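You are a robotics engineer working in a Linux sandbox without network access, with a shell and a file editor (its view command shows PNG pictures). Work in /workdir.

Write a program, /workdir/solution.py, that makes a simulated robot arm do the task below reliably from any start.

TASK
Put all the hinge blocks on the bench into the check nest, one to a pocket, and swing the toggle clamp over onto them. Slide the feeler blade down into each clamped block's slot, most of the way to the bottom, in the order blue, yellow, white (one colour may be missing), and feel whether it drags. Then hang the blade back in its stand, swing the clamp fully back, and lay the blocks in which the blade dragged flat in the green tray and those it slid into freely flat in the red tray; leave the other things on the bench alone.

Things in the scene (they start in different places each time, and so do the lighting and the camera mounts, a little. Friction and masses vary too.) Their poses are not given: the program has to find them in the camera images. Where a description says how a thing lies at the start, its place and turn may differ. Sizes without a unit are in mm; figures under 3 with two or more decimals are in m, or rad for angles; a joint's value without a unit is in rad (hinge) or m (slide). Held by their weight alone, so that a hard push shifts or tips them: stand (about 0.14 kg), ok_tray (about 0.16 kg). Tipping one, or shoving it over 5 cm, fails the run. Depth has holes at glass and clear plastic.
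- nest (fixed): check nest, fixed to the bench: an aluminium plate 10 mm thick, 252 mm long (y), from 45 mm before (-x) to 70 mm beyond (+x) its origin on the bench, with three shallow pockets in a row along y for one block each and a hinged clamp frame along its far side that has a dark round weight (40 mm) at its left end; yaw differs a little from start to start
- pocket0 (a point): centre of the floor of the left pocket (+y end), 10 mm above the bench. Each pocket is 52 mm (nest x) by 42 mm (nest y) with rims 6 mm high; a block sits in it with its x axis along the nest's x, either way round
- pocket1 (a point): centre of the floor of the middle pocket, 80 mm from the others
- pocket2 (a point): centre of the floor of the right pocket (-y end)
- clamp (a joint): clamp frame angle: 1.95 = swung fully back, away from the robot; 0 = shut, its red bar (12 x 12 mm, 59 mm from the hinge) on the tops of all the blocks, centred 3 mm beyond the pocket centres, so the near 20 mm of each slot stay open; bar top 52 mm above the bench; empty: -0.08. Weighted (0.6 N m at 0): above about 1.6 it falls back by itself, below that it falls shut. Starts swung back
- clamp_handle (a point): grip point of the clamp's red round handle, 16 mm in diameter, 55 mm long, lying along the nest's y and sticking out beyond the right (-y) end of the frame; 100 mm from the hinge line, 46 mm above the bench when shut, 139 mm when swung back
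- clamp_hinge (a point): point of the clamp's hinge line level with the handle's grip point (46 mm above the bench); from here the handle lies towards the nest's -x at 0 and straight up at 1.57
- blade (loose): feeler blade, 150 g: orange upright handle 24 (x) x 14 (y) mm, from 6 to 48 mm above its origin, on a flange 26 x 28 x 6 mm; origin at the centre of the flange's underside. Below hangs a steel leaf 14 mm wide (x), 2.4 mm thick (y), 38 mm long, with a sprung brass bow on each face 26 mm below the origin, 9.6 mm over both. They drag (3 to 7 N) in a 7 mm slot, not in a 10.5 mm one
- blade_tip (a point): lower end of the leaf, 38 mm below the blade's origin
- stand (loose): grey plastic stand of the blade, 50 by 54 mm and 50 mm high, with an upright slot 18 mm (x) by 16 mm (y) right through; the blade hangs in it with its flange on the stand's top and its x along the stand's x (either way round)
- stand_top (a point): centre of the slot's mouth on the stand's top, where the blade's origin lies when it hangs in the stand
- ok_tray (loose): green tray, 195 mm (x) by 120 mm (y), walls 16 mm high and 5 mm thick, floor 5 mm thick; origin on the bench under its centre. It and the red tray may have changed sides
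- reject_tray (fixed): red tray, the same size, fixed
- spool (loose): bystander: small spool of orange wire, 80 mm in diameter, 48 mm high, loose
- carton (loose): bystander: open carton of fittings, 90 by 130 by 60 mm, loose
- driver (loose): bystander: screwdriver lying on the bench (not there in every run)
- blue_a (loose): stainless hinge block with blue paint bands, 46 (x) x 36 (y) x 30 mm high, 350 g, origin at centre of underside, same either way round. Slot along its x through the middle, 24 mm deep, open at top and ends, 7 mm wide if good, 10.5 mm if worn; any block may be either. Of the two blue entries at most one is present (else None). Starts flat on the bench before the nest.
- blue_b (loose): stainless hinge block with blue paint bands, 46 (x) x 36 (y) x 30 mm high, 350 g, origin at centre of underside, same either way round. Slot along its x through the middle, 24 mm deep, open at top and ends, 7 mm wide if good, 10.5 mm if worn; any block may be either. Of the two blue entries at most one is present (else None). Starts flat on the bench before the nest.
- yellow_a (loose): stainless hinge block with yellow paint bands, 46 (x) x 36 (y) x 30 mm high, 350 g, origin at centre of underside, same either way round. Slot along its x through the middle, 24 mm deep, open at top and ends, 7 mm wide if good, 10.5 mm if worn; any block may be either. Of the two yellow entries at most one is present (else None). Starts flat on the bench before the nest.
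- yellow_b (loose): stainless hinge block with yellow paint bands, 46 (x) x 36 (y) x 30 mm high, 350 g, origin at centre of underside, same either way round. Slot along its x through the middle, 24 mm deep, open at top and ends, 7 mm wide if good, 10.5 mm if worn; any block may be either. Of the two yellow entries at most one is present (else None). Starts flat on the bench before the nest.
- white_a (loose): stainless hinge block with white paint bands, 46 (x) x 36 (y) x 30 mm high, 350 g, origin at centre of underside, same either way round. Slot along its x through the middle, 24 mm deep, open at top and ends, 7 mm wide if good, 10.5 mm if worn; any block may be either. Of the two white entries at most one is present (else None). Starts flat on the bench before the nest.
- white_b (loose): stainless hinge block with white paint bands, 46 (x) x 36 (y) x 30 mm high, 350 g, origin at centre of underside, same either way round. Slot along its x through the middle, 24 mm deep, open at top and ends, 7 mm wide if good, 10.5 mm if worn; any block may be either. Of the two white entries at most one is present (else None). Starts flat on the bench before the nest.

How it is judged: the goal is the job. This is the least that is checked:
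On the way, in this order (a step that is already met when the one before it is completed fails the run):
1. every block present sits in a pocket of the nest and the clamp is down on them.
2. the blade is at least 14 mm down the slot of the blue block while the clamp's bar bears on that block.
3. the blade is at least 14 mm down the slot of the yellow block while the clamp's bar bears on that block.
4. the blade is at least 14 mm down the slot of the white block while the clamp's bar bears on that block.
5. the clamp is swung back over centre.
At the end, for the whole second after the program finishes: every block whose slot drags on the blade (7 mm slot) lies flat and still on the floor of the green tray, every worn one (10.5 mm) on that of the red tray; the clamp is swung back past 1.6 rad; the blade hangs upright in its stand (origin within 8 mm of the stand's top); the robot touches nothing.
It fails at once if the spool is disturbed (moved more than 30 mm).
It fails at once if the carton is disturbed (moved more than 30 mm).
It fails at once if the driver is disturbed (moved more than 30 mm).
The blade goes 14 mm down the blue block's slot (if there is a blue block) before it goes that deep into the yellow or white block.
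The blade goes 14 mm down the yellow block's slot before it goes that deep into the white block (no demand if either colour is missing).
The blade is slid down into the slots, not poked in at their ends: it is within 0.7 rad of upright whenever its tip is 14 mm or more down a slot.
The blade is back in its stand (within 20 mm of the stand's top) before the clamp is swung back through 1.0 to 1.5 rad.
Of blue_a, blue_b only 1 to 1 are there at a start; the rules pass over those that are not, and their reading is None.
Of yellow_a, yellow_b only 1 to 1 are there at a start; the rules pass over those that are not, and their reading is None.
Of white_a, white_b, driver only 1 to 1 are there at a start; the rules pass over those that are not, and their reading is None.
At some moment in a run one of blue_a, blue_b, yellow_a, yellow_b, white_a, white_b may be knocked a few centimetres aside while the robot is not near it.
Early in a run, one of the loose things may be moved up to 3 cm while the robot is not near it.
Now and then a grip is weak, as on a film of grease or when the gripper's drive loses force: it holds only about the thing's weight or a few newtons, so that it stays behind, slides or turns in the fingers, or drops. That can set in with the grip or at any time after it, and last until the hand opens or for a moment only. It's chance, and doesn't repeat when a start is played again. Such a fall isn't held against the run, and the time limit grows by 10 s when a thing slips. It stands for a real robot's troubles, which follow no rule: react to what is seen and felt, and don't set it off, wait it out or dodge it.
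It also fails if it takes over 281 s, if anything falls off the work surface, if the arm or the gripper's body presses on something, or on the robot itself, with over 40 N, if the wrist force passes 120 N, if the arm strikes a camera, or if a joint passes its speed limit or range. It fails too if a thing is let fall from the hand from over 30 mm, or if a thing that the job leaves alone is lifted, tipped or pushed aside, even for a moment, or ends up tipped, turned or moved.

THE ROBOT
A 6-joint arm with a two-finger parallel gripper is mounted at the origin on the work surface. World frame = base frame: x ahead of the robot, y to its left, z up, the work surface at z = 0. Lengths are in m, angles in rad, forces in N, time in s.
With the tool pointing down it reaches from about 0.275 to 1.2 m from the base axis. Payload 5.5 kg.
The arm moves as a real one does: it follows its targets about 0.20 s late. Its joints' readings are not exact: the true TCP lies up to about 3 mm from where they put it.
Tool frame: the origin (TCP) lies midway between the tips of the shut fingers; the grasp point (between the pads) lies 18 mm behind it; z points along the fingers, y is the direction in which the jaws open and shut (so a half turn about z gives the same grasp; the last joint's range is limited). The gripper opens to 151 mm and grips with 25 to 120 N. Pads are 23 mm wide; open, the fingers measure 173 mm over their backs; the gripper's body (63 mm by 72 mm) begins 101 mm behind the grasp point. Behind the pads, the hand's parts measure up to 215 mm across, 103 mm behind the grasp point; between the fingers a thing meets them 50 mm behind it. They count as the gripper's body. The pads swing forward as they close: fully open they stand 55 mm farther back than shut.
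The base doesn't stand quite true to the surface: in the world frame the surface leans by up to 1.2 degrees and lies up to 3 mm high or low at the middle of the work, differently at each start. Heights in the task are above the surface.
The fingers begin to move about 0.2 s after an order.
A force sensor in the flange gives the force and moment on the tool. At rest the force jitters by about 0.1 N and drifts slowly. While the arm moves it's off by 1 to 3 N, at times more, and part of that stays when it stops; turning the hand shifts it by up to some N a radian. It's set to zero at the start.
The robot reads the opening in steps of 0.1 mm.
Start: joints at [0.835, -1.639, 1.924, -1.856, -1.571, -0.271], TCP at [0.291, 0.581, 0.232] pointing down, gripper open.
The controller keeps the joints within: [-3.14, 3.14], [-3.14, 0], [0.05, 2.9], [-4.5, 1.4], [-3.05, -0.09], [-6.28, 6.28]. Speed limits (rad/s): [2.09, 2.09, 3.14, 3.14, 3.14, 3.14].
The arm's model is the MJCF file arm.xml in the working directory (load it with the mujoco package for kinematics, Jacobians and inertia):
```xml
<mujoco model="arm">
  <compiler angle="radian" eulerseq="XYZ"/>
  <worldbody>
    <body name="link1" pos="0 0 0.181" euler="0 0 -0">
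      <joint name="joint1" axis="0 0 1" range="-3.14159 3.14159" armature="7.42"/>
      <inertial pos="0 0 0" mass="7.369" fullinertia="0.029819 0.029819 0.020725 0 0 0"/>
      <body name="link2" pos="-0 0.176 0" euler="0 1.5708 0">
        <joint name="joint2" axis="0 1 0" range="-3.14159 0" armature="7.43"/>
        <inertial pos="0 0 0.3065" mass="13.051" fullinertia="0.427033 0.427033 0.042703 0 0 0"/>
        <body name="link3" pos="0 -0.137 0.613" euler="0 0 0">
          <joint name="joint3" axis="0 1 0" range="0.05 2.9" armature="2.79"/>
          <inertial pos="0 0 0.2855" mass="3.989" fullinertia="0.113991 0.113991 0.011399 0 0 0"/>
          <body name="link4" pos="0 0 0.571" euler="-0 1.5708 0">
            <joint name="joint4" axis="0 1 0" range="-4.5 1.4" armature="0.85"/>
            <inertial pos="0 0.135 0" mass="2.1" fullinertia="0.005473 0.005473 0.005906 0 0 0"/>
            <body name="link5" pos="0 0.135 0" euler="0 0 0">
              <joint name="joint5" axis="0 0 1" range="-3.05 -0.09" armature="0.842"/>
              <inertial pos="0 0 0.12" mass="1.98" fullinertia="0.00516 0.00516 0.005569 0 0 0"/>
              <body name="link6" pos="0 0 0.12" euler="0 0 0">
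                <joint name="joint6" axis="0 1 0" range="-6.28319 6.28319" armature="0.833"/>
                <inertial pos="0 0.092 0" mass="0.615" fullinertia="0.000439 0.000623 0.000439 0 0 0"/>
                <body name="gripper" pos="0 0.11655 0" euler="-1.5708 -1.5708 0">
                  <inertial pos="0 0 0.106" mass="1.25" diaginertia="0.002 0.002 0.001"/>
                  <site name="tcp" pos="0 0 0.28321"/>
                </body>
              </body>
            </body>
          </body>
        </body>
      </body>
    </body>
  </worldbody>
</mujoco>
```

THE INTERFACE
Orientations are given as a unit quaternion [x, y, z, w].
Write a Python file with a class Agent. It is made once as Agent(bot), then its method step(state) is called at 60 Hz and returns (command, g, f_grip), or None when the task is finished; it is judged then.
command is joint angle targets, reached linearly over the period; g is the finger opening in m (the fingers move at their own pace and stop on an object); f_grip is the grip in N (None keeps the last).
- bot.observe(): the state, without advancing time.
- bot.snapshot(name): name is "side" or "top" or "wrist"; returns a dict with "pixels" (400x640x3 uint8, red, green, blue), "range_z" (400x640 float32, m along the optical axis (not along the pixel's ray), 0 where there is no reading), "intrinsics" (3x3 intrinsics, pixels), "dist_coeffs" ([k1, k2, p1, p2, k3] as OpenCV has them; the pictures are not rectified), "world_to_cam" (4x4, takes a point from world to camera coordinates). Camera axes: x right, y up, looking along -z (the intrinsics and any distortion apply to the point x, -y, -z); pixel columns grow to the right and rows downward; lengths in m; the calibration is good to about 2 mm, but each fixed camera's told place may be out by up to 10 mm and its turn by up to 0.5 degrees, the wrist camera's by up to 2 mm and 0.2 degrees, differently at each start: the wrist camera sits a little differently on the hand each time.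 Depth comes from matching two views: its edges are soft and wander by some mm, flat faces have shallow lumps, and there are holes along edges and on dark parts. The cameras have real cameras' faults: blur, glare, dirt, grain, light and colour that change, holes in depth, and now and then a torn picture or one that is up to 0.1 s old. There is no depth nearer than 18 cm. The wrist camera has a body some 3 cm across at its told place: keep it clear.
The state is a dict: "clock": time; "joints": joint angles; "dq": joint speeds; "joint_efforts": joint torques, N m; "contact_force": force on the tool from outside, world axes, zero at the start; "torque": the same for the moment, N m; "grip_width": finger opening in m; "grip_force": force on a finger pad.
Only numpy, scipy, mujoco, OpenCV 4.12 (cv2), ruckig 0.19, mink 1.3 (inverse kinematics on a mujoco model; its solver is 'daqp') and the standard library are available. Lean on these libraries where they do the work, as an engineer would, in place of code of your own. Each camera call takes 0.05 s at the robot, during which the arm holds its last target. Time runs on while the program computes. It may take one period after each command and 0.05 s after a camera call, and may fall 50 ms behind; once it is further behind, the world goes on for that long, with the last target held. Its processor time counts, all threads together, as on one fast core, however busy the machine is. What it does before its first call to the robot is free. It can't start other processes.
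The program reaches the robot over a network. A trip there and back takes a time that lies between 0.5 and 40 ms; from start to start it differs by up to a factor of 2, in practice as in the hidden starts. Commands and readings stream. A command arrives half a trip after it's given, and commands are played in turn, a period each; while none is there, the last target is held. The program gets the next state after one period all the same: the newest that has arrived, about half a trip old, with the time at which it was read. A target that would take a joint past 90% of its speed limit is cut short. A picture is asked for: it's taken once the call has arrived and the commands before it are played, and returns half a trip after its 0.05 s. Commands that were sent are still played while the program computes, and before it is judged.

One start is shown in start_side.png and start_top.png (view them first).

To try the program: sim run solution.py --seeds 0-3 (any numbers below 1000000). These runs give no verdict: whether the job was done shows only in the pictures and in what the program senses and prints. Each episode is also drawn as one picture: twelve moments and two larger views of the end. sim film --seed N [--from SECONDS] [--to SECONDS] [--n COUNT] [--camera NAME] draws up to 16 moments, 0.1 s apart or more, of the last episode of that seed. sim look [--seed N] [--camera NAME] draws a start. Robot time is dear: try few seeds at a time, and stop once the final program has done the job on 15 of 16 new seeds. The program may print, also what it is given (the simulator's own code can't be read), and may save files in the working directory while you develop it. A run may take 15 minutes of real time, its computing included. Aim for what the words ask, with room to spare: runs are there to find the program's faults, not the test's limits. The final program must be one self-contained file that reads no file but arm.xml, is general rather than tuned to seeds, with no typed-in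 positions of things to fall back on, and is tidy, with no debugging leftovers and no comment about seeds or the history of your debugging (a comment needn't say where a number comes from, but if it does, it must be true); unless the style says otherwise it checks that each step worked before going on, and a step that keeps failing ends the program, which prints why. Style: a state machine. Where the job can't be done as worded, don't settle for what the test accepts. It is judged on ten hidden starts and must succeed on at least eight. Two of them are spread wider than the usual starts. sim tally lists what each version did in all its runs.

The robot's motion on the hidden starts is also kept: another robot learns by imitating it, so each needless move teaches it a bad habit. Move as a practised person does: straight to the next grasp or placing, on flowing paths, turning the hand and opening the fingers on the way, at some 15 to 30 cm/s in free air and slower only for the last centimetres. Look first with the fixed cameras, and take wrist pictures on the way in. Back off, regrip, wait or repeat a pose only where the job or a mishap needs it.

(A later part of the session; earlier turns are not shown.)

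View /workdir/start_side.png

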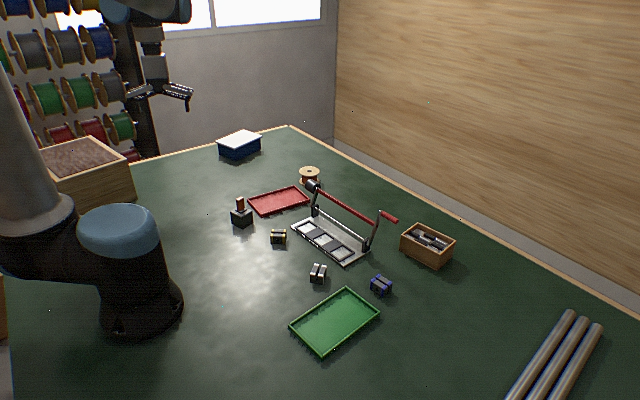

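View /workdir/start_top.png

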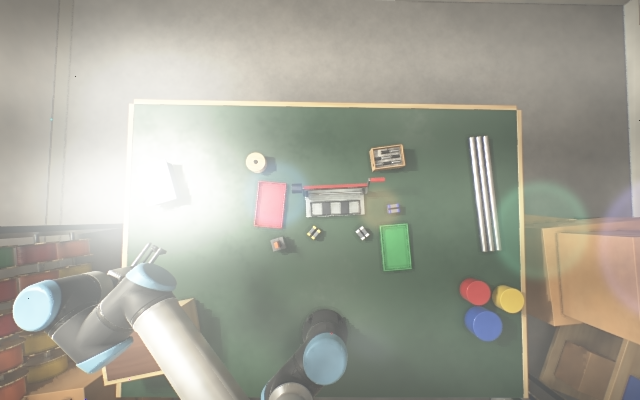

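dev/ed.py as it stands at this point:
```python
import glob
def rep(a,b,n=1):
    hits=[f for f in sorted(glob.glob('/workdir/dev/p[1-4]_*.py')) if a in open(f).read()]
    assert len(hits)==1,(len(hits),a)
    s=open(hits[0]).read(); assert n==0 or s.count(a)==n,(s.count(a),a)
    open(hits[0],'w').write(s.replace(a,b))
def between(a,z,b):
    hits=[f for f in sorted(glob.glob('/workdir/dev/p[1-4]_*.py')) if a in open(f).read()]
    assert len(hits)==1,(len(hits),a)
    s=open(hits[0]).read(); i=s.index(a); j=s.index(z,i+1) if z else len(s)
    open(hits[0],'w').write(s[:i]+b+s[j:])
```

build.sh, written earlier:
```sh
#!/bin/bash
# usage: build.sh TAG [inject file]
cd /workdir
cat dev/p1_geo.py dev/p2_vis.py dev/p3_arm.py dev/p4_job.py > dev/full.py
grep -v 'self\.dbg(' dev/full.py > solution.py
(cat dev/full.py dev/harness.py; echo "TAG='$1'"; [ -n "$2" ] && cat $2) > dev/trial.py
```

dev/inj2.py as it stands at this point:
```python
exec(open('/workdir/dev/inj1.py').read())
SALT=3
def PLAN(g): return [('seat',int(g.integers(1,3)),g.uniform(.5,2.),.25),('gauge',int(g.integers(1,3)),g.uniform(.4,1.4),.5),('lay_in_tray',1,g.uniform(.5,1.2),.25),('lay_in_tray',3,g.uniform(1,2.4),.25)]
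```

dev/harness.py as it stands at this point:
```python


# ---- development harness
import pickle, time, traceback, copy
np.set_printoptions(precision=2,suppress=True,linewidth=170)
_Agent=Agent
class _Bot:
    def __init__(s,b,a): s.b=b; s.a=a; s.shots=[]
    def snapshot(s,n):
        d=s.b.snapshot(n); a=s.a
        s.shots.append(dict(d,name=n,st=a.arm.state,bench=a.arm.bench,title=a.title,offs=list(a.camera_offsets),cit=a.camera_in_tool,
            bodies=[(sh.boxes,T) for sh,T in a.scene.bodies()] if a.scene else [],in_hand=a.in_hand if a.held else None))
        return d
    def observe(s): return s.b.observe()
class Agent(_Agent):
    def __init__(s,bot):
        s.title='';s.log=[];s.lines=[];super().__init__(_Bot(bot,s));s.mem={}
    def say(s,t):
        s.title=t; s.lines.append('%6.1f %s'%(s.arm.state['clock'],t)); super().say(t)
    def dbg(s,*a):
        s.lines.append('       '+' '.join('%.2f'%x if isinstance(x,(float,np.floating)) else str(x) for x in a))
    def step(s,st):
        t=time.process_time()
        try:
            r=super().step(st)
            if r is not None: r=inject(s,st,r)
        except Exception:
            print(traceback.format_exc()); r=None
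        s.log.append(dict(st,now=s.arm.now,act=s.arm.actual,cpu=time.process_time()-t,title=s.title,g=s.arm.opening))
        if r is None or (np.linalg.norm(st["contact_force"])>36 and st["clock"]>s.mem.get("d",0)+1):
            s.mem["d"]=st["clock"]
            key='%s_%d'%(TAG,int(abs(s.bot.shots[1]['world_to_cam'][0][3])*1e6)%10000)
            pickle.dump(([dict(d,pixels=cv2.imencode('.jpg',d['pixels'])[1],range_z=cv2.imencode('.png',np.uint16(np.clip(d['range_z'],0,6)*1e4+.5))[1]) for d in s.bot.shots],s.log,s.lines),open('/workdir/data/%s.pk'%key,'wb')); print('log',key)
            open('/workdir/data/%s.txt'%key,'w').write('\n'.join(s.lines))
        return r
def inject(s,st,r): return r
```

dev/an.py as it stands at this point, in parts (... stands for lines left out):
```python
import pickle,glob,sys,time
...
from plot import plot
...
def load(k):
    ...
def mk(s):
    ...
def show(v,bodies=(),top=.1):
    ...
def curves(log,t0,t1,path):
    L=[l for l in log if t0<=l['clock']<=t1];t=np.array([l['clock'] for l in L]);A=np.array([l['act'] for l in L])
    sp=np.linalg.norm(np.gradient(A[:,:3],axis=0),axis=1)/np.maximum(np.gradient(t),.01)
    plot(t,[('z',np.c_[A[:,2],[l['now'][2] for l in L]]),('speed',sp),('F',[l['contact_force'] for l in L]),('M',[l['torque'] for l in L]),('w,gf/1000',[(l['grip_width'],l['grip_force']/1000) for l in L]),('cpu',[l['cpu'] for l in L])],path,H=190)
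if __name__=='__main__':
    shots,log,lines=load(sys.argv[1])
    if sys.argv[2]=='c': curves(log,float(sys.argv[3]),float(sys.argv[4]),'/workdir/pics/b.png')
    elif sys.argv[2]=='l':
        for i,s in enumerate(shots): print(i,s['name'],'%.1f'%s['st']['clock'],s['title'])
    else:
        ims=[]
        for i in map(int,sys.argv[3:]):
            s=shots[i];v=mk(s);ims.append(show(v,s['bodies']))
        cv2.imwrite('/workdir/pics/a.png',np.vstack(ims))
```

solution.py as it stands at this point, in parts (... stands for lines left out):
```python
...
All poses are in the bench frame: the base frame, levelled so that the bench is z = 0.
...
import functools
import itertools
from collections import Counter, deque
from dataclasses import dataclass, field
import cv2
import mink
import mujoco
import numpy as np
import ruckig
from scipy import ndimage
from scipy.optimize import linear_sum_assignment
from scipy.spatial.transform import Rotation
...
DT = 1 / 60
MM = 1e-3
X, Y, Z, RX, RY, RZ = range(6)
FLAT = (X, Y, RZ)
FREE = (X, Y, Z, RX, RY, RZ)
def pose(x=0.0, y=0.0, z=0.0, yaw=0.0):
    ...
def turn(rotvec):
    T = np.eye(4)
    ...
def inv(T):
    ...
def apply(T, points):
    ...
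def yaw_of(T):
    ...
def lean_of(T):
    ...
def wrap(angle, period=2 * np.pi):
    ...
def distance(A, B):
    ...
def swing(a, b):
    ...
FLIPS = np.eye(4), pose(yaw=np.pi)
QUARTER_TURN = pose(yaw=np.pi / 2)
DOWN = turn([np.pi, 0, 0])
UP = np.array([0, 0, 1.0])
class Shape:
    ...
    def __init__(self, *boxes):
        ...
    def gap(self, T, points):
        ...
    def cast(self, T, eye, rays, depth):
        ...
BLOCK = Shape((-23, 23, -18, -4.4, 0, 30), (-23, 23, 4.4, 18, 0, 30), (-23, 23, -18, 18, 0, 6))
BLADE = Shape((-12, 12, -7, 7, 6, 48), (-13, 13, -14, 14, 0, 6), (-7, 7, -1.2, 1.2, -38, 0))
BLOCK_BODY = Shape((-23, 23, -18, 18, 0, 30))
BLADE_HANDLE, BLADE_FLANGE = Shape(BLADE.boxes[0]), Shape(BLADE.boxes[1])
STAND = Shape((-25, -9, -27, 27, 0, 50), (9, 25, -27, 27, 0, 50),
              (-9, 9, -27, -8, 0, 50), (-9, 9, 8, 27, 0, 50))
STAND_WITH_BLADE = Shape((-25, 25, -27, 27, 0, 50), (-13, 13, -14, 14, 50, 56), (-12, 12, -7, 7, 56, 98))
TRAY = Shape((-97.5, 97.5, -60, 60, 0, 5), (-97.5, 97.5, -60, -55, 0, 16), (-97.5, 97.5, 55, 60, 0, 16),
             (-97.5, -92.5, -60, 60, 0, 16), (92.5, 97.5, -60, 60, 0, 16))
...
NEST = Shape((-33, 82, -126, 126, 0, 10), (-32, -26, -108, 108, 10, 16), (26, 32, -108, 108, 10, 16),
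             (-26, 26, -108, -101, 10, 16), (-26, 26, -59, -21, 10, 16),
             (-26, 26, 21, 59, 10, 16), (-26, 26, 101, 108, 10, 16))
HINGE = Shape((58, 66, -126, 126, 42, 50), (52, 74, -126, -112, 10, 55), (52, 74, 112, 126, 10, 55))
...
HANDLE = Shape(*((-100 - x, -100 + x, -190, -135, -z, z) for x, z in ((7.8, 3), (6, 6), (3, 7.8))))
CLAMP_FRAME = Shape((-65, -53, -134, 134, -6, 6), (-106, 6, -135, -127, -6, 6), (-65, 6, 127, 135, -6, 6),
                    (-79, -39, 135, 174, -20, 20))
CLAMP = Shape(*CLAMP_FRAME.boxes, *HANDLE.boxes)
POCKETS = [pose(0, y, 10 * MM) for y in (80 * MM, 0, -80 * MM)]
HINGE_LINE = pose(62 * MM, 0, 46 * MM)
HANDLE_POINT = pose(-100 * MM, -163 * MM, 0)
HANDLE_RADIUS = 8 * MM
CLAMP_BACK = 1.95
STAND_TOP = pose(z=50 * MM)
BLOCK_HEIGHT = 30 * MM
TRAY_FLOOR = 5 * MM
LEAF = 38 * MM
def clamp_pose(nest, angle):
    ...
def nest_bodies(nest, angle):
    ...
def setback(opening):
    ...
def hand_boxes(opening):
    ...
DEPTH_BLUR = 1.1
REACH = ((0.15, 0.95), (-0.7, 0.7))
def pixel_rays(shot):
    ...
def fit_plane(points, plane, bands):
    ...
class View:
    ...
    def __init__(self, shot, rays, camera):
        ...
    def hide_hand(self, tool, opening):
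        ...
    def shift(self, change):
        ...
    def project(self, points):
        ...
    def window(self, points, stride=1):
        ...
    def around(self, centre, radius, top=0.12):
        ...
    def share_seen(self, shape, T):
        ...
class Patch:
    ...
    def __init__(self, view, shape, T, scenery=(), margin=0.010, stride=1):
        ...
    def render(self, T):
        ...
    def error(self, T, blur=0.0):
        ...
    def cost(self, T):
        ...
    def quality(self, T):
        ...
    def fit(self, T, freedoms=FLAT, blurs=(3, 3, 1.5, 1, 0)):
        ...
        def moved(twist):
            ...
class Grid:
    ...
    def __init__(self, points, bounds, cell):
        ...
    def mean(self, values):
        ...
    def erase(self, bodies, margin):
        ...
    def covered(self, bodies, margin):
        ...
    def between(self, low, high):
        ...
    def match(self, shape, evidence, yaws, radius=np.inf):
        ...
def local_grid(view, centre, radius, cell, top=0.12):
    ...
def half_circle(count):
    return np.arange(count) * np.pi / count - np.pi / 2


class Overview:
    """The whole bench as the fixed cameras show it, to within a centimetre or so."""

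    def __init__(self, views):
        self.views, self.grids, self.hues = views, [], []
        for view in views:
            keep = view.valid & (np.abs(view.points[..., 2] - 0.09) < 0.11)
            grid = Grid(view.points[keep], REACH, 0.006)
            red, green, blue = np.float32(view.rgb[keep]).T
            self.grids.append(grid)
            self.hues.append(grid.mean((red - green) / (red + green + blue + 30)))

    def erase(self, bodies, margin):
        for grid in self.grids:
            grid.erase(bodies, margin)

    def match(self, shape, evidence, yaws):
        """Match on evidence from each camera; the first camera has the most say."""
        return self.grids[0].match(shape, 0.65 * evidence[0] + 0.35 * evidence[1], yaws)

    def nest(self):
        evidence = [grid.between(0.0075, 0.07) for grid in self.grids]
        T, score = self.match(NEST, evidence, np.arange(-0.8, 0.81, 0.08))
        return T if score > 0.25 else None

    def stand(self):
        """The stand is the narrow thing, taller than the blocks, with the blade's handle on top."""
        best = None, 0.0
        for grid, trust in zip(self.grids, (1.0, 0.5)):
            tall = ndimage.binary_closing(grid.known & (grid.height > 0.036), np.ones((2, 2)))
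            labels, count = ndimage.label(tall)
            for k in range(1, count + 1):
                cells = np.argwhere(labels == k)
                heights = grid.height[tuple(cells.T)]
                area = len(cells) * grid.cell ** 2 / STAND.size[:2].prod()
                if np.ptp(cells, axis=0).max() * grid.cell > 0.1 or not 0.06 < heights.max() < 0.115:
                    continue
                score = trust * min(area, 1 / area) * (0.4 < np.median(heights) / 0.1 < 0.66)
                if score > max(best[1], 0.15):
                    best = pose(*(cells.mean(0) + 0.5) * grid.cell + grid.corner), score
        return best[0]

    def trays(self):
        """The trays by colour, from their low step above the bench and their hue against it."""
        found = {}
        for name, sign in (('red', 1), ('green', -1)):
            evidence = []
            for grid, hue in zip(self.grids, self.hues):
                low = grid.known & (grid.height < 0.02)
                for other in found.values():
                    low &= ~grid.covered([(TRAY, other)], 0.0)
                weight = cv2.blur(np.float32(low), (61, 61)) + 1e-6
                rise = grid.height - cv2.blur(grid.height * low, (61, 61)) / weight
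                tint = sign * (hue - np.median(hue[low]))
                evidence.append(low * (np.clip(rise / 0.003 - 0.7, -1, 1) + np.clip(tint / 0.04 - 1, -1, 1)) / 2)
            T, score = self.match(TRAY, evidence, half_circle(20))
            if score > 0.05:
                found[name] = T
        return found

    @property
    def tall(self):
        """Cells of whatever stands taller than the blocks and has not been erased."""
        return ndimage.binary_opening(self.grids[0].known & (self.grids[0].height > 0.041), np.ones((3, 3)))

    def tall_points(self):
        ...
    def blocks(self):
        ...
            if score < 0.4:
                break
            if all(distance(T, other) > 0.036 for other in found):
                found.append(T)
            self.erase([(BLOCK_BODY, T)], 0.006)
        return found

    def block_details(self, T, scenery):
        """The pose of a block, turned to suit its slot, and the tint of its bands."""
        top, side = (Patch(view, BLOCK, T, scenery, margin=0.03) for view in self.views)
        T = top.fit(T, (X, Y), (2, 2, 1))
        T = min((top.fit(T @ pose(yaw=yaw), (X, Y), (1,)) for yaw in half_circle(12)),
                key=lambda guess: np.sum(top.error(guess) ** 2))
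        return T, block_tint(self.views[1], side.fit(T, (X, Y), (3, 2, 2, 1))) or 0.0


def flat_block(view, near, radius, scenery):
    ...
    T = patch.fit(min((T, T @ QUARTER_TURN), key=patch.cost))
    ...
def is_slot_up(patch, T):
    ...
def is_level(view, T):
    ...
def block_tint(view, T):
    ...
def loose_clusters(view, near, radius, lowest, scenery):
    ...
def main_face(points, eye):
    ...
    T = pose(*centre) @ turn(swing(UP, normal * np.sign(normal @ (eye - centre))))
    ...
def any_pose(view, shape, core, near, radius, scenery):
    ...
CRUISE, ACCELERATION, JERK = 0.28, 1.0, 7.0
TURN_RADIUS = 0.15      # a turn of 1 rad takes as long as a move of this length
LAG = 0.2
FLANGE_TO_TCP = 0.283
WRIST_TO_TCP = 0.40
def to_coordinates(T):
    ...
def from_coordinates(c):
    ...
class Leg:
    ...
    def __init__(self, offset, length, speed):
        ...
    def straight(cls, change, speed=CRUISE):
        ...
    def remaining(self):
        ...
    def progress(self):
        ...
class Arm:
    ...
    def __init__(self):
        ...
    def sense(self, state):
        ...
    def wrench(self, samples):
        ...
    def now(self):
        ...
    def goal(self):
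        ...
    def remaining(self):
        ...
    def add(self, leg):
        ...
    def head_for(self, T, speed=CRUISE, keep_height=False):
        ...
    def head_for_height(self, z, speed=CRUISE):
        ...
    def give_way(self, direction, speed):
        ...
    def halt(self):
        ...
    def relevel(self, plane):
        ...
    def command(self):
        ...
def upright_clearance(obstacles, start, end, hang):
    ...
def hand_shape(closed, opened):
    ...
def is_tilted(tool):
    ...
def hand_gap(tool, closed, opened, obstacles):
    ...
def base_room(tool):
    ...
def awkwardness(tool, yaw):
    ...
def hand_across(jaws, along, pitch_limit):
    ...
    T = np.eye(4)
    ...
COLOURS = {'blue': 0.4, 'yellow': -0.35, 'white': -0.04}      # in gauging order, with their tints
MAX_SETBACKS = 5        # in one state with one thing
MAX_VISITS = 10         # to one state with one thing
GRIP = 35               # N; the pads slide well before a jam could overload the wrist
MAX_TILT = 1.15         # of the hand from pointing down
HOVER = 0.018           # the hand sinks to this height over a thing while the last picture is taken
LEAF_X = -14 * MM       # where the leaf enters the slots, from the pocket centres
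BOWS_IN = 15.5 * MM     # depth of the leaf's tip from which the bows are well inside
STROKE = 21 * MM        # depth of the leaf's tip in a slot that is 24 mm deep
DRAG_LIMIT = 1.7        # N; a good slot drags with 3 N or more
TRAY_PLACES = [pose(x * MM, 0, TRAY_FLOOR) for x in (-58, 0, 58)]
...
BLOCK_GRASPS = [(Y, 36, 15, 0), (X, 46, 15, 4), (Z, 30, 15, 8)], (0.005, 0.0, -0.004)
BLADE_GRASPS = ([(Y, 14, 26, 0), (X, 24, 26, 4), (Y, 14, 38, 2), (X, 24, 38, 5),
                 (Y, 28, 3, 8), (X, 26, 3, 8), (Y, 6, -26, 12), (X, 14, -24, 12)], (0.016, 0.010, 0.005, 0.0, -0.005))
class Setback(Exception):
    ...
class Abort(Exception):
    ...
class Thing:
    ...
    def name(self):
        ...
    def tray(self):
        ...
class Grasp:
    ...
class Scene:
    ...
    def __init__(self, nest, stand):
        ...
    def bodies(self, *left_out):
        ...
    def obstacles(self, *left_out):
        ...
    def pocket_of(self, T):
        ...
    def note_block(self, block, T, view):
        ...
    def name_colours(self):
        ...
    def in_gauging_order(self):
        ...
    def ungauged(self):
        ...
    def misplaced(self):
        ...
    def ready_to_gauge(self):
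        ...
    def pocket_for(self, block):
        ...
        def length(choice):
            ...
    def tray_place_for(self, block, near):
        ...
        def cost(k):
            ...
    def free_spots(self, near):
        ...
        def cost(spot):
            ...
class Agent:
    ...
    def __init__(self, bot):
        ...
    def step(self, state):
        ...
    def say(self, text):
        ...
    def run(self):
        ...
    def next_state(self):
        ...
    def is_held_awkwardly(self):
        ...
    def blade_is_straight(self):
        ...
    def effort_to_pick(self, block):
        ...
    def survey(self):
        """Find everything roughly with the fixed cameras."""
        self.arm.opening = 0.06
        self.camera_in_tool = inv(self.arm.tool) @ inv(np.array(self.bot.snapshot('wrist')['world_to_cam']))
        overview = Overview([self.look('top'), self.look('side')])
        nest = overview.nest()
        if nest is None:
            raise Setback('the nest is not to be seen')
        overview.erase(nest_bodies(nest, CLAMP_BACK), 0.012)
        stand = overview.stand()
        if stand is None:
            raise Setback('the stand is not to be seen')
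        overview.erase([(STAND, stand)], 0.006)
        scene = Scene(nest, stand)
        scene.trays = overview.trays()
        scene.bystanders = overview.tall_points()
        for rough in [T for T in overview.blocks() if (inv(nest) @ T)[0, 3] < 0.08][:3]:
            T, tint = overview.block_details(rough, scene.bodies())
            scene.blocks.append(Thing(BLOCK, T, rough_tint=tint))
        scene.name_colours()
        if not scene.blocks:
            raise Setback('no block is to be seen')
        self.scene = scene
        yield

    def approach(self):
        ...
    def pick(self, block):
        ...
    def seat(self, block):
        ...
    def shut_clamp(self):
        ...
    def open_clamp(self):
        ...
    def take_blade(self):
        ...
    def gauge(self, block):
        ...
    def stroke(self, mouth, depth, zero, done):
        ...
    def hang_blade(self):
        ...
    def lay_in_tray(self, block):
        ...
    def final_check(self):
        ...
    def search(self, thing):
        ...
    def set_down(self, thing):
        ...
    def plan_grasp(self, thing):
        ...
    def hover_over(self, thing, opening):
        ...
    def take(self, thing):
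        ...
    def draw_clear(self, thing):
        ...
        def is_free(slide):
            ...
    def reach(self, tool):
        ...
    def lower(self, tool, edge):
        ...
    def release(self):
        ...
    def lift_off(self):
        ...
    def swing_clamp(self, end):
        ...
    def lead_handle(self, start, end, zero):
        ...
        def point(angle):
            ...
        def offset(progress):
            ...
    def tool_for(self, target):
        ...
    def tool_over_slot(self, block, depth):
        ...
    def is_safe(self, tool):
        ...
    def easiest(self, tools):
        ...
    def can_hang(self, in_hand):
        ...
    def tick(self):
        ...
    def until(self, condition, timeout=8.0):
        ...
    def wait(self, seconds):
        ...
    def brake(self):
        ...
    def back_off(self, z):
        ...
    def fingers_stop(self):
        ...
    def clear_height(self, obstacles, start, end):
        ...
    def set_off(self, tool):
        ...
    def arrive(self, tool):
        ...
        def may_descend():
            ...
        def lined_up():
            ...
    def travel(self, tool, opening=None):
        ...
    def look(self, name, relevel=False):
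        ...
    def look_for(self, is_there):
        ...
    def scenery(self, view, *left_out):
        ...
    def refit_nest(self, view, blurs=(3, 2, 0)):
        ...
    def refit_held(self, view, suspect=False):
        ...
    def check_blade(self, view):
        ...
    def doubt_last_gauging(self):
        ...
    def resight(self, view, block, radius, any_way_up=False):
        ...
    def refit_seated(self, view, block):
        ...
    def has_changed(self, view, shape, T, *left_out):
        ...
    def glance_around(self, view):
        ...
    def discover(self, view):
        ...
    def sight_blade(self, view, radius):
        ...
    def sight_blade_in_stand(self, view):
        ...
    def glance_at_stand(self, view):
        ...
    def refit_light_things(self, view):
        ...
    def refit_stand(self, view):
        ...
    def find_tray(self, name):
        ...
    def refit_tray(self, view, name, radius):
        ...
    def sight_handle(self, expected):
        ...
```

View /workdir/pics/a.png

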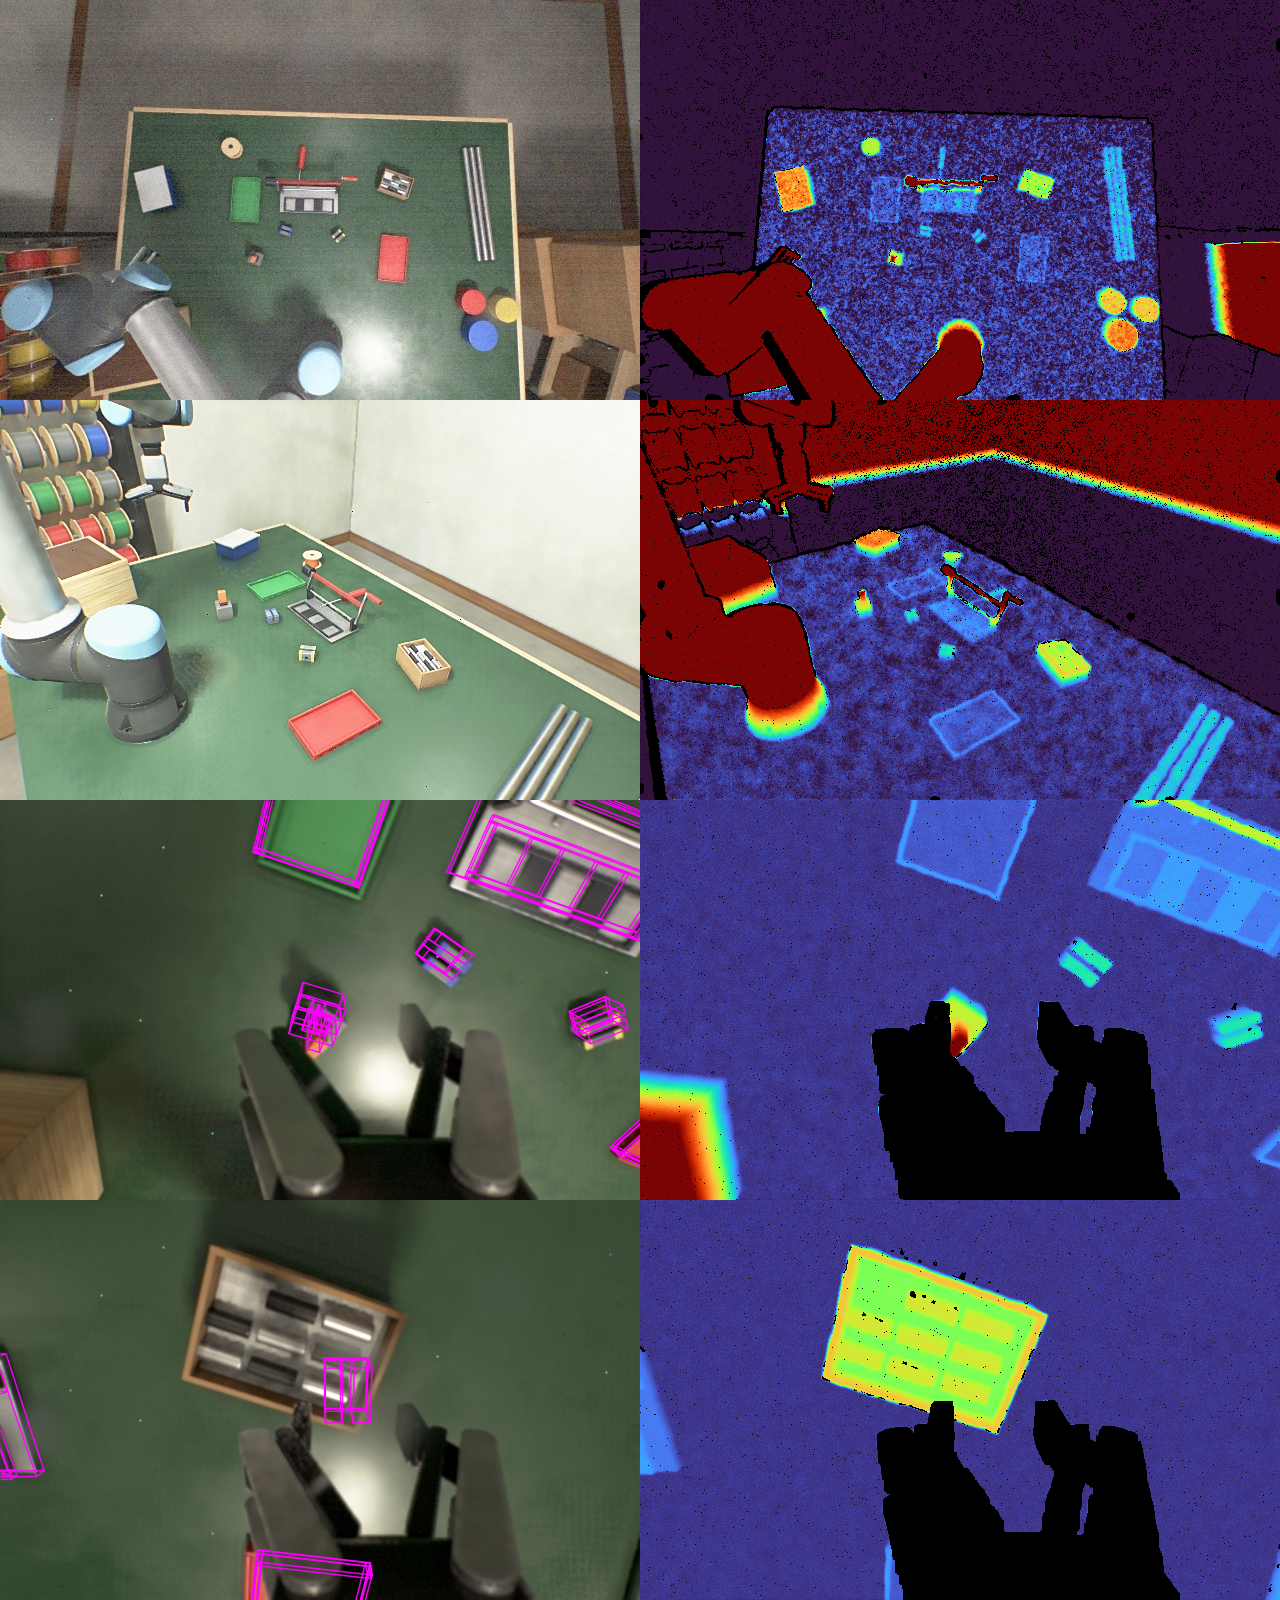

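```bash
cd /workdir; cat > dev/t22.py <<'EOF'
import sys; sys.argv=['x']; sys.path.insert(0,'/workdir/dev')
from an import *
import os
seen={}
for f in sorted(glob.glob('/workdir/data/*_*.pk'),key=os.path.getmtime):
    k=os.path.basename(f)[:-3]; seen[k.split('_')[-1]]=k
S={}
for n,k in seen.items():
    try:
        D=pickle.load(open('/workdir/data/%s.pk'%k,'rb'))[0][:4]
        for d in D:
            if d['pixels'].ndim<3: d['pixels']=cv2.imdecode(d['pixels'],1); d['range_z']=np.float32(cv2.imdecode(d['range_z'],-1))/1e4
        S[k]=D
    except Exception as e: print(k,e)
pickle.dump(S,open('/workdir/data/starts.pkl','wb')); print(len(S))
EOF
cat > dev/t23.py <<'EOF'
import sys; sys.argv=['x']; sys.path.insert(0,'/workdir/dev')
from an import *
S=pickle.load(open('/workdir/data/starts.pkl','rb'))
ims=[]
for k,D in S.items():
    vs=[View(s,pixel_rays(s),inv(s['world_to_cam'])) for s in D[1:3]]
    o=Overview(vs); nest=o.nest(); H=o.grids[0].height.copy(); K=o.grids[0].known.copy()
    o.erase(nest_bodies(nest,CLAMP_BACK),.012); st=o.stand(); o.erase([(STAND,st)],.006); o.trays()
    tall=o.tall.copy(); Bs=[T for T in o.blocks()]
    print(k,[np.round((inv(nest)@T)[:2,3]*1e3) for T in Bs],'stand',np.round((inv(nest)@st)[:2,3]*1e3))
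    im=cv2.applyColorMap(np.clip(H/.08*255,0,255).astype('u1'),cv2.COLORMAP_TURBO); im[~K]=0; im[tall]=im[tall]//2+127
    im=cv2.resize(im,None,fx=2,fy=2,interpolation=0)
    for T in Bs: cv2.circle(im,tuple(((T[:2,3]-o.grids[0].corner)/.003)[::-1].astype(int)),11,(255,0,255),1)
    im=np.ascontiguousarray(im[::-1,::-1]); cv2.putText(im,k,(2,12),0,.45,(255,255,255)); ims.append(im)
ims=ims[-15:]
cv2.imwrite('/workdir/pics/a.png',np.vstack([np.hstack(ims[i:i+3]) for i in range(0,15,3)]))
EOF
export OPENBLAS_NUM_THREADS=1; python dev/t22.py; python dev/t23.py
```

View /workdir/pics/a.png

```text
c0_1799219510409 0
c0_1799219511120 0
37
c1_1799219683818 [array([-89., -72.]), array([-143., -210.]), array([ -31., -226.])] stand [-169.  140.]
c1_1799219687461 [array([-133.,   48.]), array([-98., -36.]), array([-21., 182.])] stand [-235.  237.]
c1_1799219690505 [array([-104.,   13.]), array([-151.,   95.]), array([-96., -96.])] stand [-12. 220.]
c1_1799219691421 [array([-128., -222.]), array([-114.,  -30.]), array([-173.,  -81.])] stand [-176.  251.]
c1_1799219752233 [array([-94., -84.]), array([-85.,  74.])] stand [-174.  294.]
c_2900 [array([-164.,   95.]), array([-105.,  -95.]), array([-108.,   14.]), array([ 198., -745.])] stand [-18. 219.]
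b_5850 [array([-119.,  -38.]), array([-183.,  -94.]), array([-132., -233.])] stand [-179.  239.]
c_9068 [array([-95., -94.]), array([-89.,  71.]), array([226.,  36.]), array([ 312., -508.])] stand [-198.  285.]
c_2808 [array([-143., -204.]), array([-95., -72.]), array([ 164., -350.]), array([ -35., -222.])] stand [-178.  137.]
e_9957 [array([ -83., -252.]), array([-161.,  -12.]), array([  92., -343.]), array([ 134., -309.])] stand [-227.  242.]
d_8879 [array([-141.,   45.]), array([-122., -183.]), array([237., -48.])] stand [-175.  200.]
d_7780 [array([-134.,   45.]), array([-102.,  -45.]), array([-26., 176.])] stand [-232.  234.]
d_4590 [array([-132., -430.]), array([-95.,  10.]), array([ -37., -260.])] stand [-199.   88.]
g_3169 [array([-89., 173.]), array([-138.,   68.]), array([237.,  29.])] stand [-135.  344.]
f_1826 [array([-133.,  125.]), array([-107., -174.]), array([255.,  -7.])] stand [-134.  207.]
e_7331 [array([-107.,  134.]), array([-175., -128.]), array([-117.,   40.])] stand [-180.  192.]
g_6273 [array([ -38., -295.]), array([ -38., -196.]), array([  40., -212.])] stand [-114.   49.]
h_7654 [array([-145., -217.]), array([-126.,   73.]), array([-134.,  155.])] stand [-56. 194.]
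g_4902 [array([-168., -398.]), array([-101., -116.]), array([-105., -222.])] stand [-128.   57.]
k_335 [array([-190., -205.]), array([ -47., -279.]), array([-139., -108.]), array([ 250., -751.])] stand [-131.   46.]
h_4709 [array([ -99., -122.]), array([-178.,  -61.]), array([ 113., -253.]), array([ 170., -673.])] stand [-103.  247.]
h_785 [array([-121., -132.]), array([-100.,   80.]), array([  -7., -184.])] stand [-91. 222.]
j_8949 [array([-110.,  -19.]), array([ 14., 224.])] stand [-178.  409.]
j_4367 [array([-148., -118.]), array([ -95., -234.]), array([-101.,   30.])] stand [-176.  102.]
j_2920 [array([-122., -193.]), array([-102.,  145.]), array([-176.,   58.]), array([  31., -596.])] stand [-130.  384.]
j_1133 [array([   3., -185.]), array([  30., -260.]), array([-87.,  37.])] stand [ -4. 226.]
j_5821 [array([-197.,  -12.]), array([-119., -204.])] stand [-90. 172.]
j_2726 [array([-95., -24.]), array([-143., -231.]), array([ 265., -756.]), array([217.,  37.])] stand [-104.  112.]
j_9082 [array([-118.,  -90.]), array([-104.,   33.]), array([ -49., -199.]), array([ 125., -269.])] stand [-191.  187.]
j_6105 [array([-141.,  -79.]), array([-115.,   80.]), array([-166.,    8.])] stand [-129.  215.]
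l_6299 [array([-104., -111.]), array([-95., 169.]), array([-125.,  -36.])] stand [-167.  123.]
k_6008 [array([-141., -217.]), array([-146.,   -7.]), array([-185., -347.])] stand [-165.  172.]
l_4414 [array([-80., 202.]), array([ -37., -220.]), array([-89., 117.])] stand [  7. 298.]
m_4517 [array([-120.,   96.]), array([-139., -133.]), array([  49., -426.])] stand [-234.  215.]
m_2832 [array([-119., -234.]), array([-119.,  203.]), array([-131.,   54.])] stand [-45. 295.]
m_3879 [array([-155.,   29.]), array([-95., -21.]), array([-148., -157.])] stand [-144.  162.]
m_7698 [array([-203.,   -0.]), array([-143., -198.]), array([-161., -132.]), array([ 211., -732.])] stand [-143.   78.]
```

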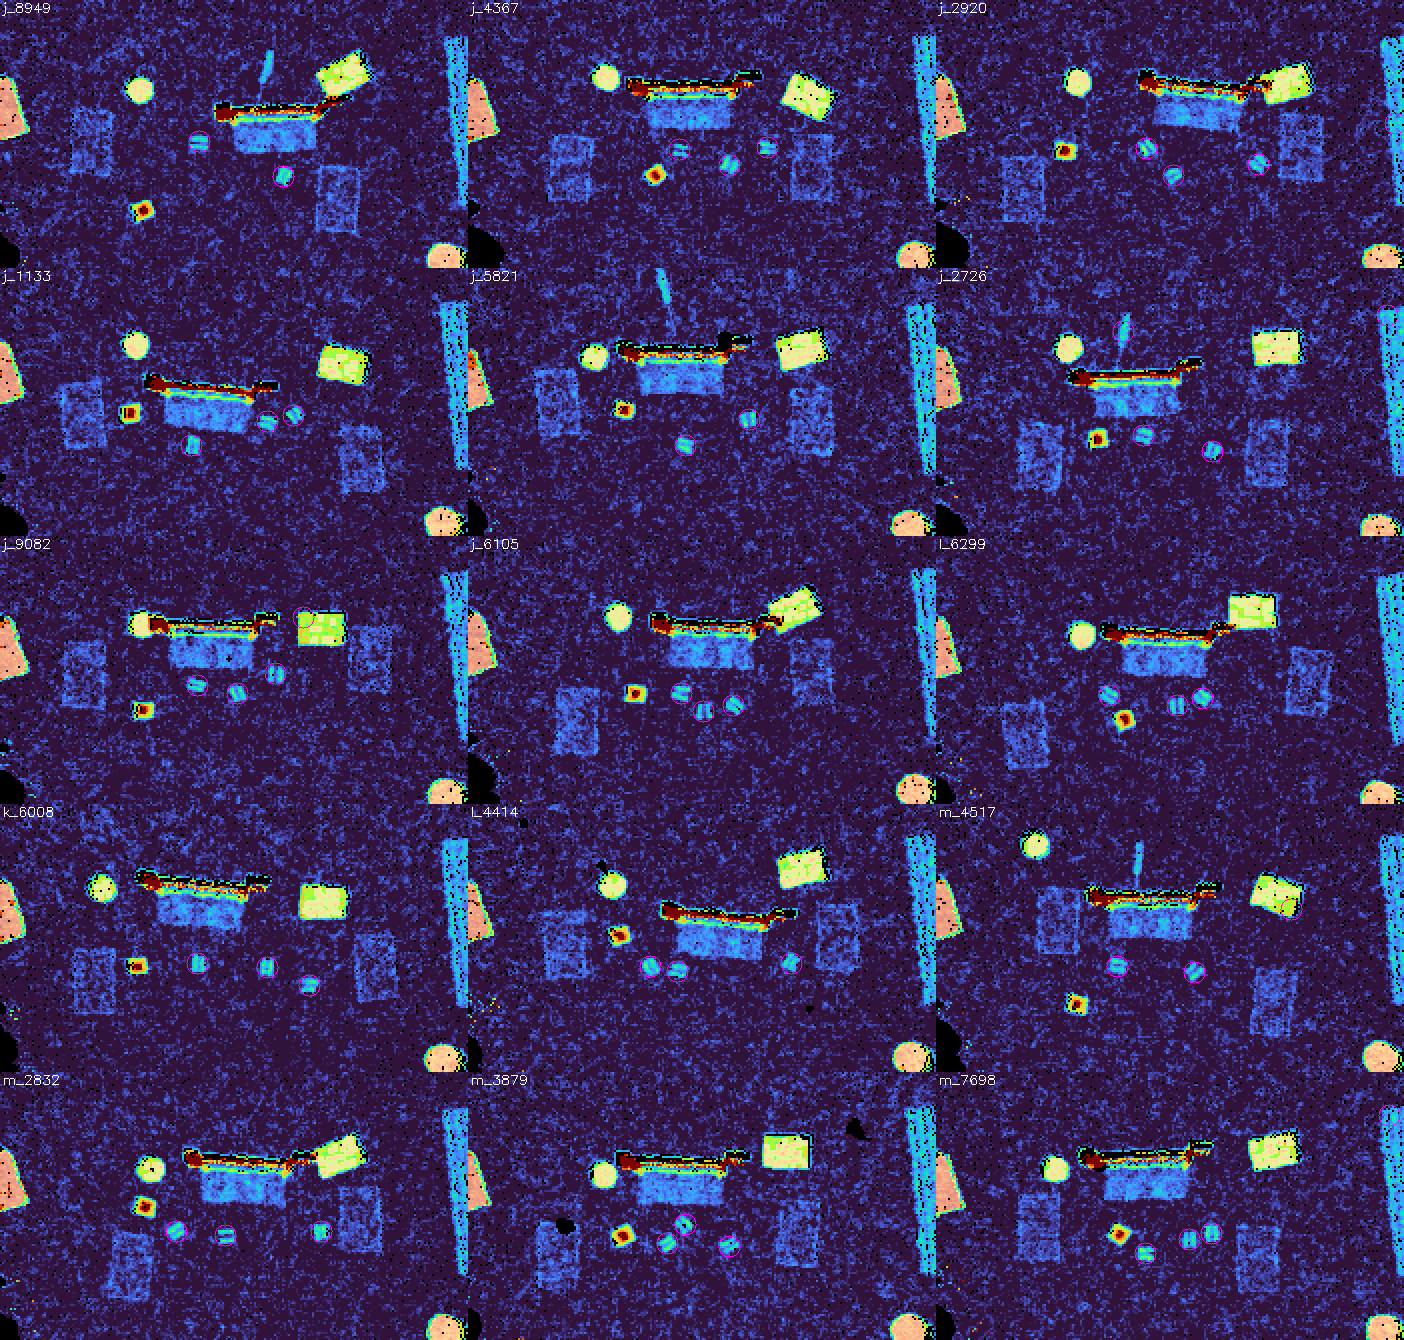

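```bash
cd /workdir/dev; python - <<'EOF'
from ed import *
between("    @property\n    def tall(self):","    def block_details",'''    def clutter(self):
        """Cells of what has not been erased and is too tall or too large to be blocks, with a margin."""
        grid = self.grids[0]
        height = cv2.medianBlur(grid.height * grid.known, 5)
        tall = ndimage.binary_dilation(height > 0.036, iterations=2)
        labels = ndimage.label((height > 0.014) & ~tall)[0]
        large = np.bincount(labels.ravel()) * grid.cell ** 2 > 5 * BLOCK.size[:2].prod()
        return tall | ndimage.binary_dilation(large[labels] & (labels > 0), iterations=2)

    def clutter_points(self):
        grid, cells = self.grids[0], np.argwhere(self.clutter()[::2, ::2]) * 2
        tops = ndimage.maximum_filter(cv2.medianBlur(grid.height * grid.known, 3), 5)
        return np.c_[(cells + 0.5) * grid.cell + grid.corner, tops[tuple(cells.T)]]

    def blocks(self):
        """Places where something the size of a block stands."""
        found, clutter = [], self.clutter()
        for _ in range(8):
            evidence = np.where(self.grids[0].known, *(grid.between(0.016, 0.05) for grid in self.grids))
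            evidence[clutter] = 0
            T, score = self.grids[0].match(BLOCK, evidence, half_circle(4))
            if score < 0.4:
                break
            if all(distance(T, other) > 0.036 for other in found):
                found.append(T)
            self.erase([(BLOCK_BODY, T)], 0.006)
        return found

''')
rep("overview.tall_points()","overview.clutter_points()")
EOF
cd ..; dev/build.sh n dev/inj2.py; export OPENBLAS_NUM_THREADS=1
python - <<'EOF'
s=open('dev/t23.py').read()
s=s.replace("tall=o.tall.copy(); Bs=[T for T in o.blocks()]","tall=o.clutter(); P=o.clutter_points(); sc=[]; g=o.grids[0]; m=g.match\n    def mm(*a):\n        r=m(*a); sc.append(round(r[1],2)); return r\n    g.match=mm; Bs=o.blocks()")
s=s.replace(",'stand',np.round((inv(nest)@st)[:2,3]*1e3))",",sc,len(P),'gap %.0f'%min(1e3*np.linalg.norm(P[:,:2]-T[:2,3],axis=1).min() for T in Bs),'stand %.0f'%(1e3*np.linalg.norm(P[:,:2]-st[:2,3],axis=1).min()))")
s=s.replace("np.round((inv(nest)@T)[:2,3]*1e3) for","tuple(np.round((inv(nest)@T)[:2,3]*1e3).astype(int).tolist()) for")
open('dev/t23.py','w').write(s)
EOF
python dev/t23.py
```

View /workdir/pics/a.png

```text
c1_1799219683818 [(-89, -72), (-143, -210), (-31, -226)] [0.62, 0.6, 0.55, 0.29] 383 gap 156 stand 455
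c1_1799219687461 [(-133, 48), (-98, -36), (-21, 182)] [0.68, 0.66, 0.59, 0.28] 400 gap 188 stand 315
c1_1799219690505 [(-104, 13), (-151, 95), (-96, -96)] [0.72, 0.6, 0.56, 0.26] 379 gap 274 stand 361
c1_1799219691421 [(-128, -222), (-114, -30), (-173, -81)] [0.7, 0.54, 0.52, 0.37] 429 gap 136 stand 230
c1_1799219752233 [(-94, -84), (-85, 74)] [0.63, 0.62, 0.27] 406 gap 227 stand 244
c_2900 [(-164, 95), (-105, -95), (-108, 14)] [0.61, 0.54, 0.53, 0.25] 536 gap 279 stand 132
b_5850 [(-119, -38), (-183, -94), (-132, -233)] [0.65, 0.6, 0.49, 0.26] 539 gap 135 stand 217
c_9068 [(-95, -94), (-89, 71), (226, 36)] [0.65, 0.52, 0.47, 0.29] 518 gap 154 stand 240
c_2808 [(-143, -204), (-95, -72), (-35, -222)] [0.57, 0.57, 0.46, 0.26] 457 gap 161 stand 265
e_9957 [(-83, -252), (-161, -12)] [0.66, 0.63, 0.39] 418 gap 105 stand 220
d_8879 [(-141, 45), (-122, -183), (237, -48)] [0.61, 0.53, 0.4, 0.34] 514 gap 195 stand 207
d_7780 [(-134, 45), (-102, -45), (-26, 176)] [0.72, 0.65, 0.54, 0.25] 531 gap 183 stand 300
d_4590 [(-132, -430), (-95, 10), (-37, -260)] [0.72, 0.71, 0.66, 0.26] 497 gap 216 stand 292
g_3169 [(-89, 173), (-138, 68), (237, 29)] [0.68, 0.64, 0.47, 0.31] 521 gap 211 stand 148
f_1826 [(-133, 125), (-107, -174), (255, -7)] [0.73, 0.66, 0.45, 0.3] 501 gap 176 stand 309
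e_7331 [(-107, 134), (-175, -128), (-117, 40)] [0.77, 0.65, 0.6, 0.29] 510 gap 221 stand 263
g_6273 [(-38, -295), (-38, -196), (40, -212)] [0.69, 0.68, 0.49, 0.25] 521 gap 267 stand 283
h_7654 [(-145, -217), (-126, 73), (-134, 155)] [0.66, 0.46, 0.43, 0.25] 526 gap 273 stand 203
g_4902 [(-168, -398), (-101, -116), (-105, -222)] [0.73, 0.68, 0.55, 0.26] 533 gap 243 stand 278
k_335 [(-190, -205), (-47, -279), (-139, -108)] [0.73, 0.67, 0.57, 0.27] 501 gap 131 stand 309
h_4709 [(-99, -122), (-178, -61)] [0.6, 0.52, 0.39] 535 gap 171 stand 163
h_785 [(-121, -132), (-100, 80), (-7, -184)] [0.58, 0.55, 0.52, 0.27] 483 gap 122 stand 119
j_8949 [(-110, -19), (14, 224)] [0.68, 0.53, 0.39] 500 gap 195 stand 323
j_4367 [(-148, -118), (-95, -234), (-101, 30)] [0.6, 0.56, 0.43, 0.26] 505 gap 136 stand 280
j_2920 [(-122, -193), (-102, 145), (-176, 58)] [0.6, 0.56, 0.55, 0.26] 469 gap 185 stand 162
j_1133 [(3, -185), (30, -260), (-87, 37)] [0.61, 0.59, 0.5, 0.25] 537 gap 139 stand 164
j_5821 [(-197, -12), (-119, -204)] [0.68, 0.54, 0.4] 550 gap 184 stand 141
j_2726 [(-95, -24), (-143, -231), (217, 37)] [0.58, 0.47, 0.42, 0.26] 530 gap 127 stand 242
j_9082 [(-118, -90), (-104, 33), (-49, -199)] [0.58, 0.56, 0.52, 0.38] 411 gap 116 stand 216
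j_6105 [(-141, -79), (-115, 80), (-166, 8)] [0.65, 0.52, 0.43, 0.25] 463 gap 255 stand 193
l_6299 [(-104, -111), (-95, 169), (-125, -36)] [0.71, 0.53, 0.5, 0.25] 525 gap 156 stand 241
k_6008 [(-141, -217), (-146, -7), (-185, -347)] [0.68, 0.68, 0.56, 0.24] 517 gap 181 stand 210
l_4414 [(-80, 202), (-37, -220), (-89, 117)] [0.7, 0.62, 0.52, 0.25] 544 gap 219 stand 110
m_4517 [(-120, 96), (-139, -133)] [0.59, 0.52, 0.37] 485 gap 267 stand 416
m_2832 [(-119, -234), (-119, 203), (-131, 54)] [0.72, 0.68, 0.49, 0.3] 423 gap 159 stand 73
m_3879 [(-155, 29), (-95, -21), (-148, -157)] [0.72, 0.63, 0.54, 0.28] 555 gap 238 stand 144
m_7698 [(-203, 0), (-143, -198), (-161, -132)] [0.72, 0.67, 0.64, 0.28] 503 gap 236 stand 229
```

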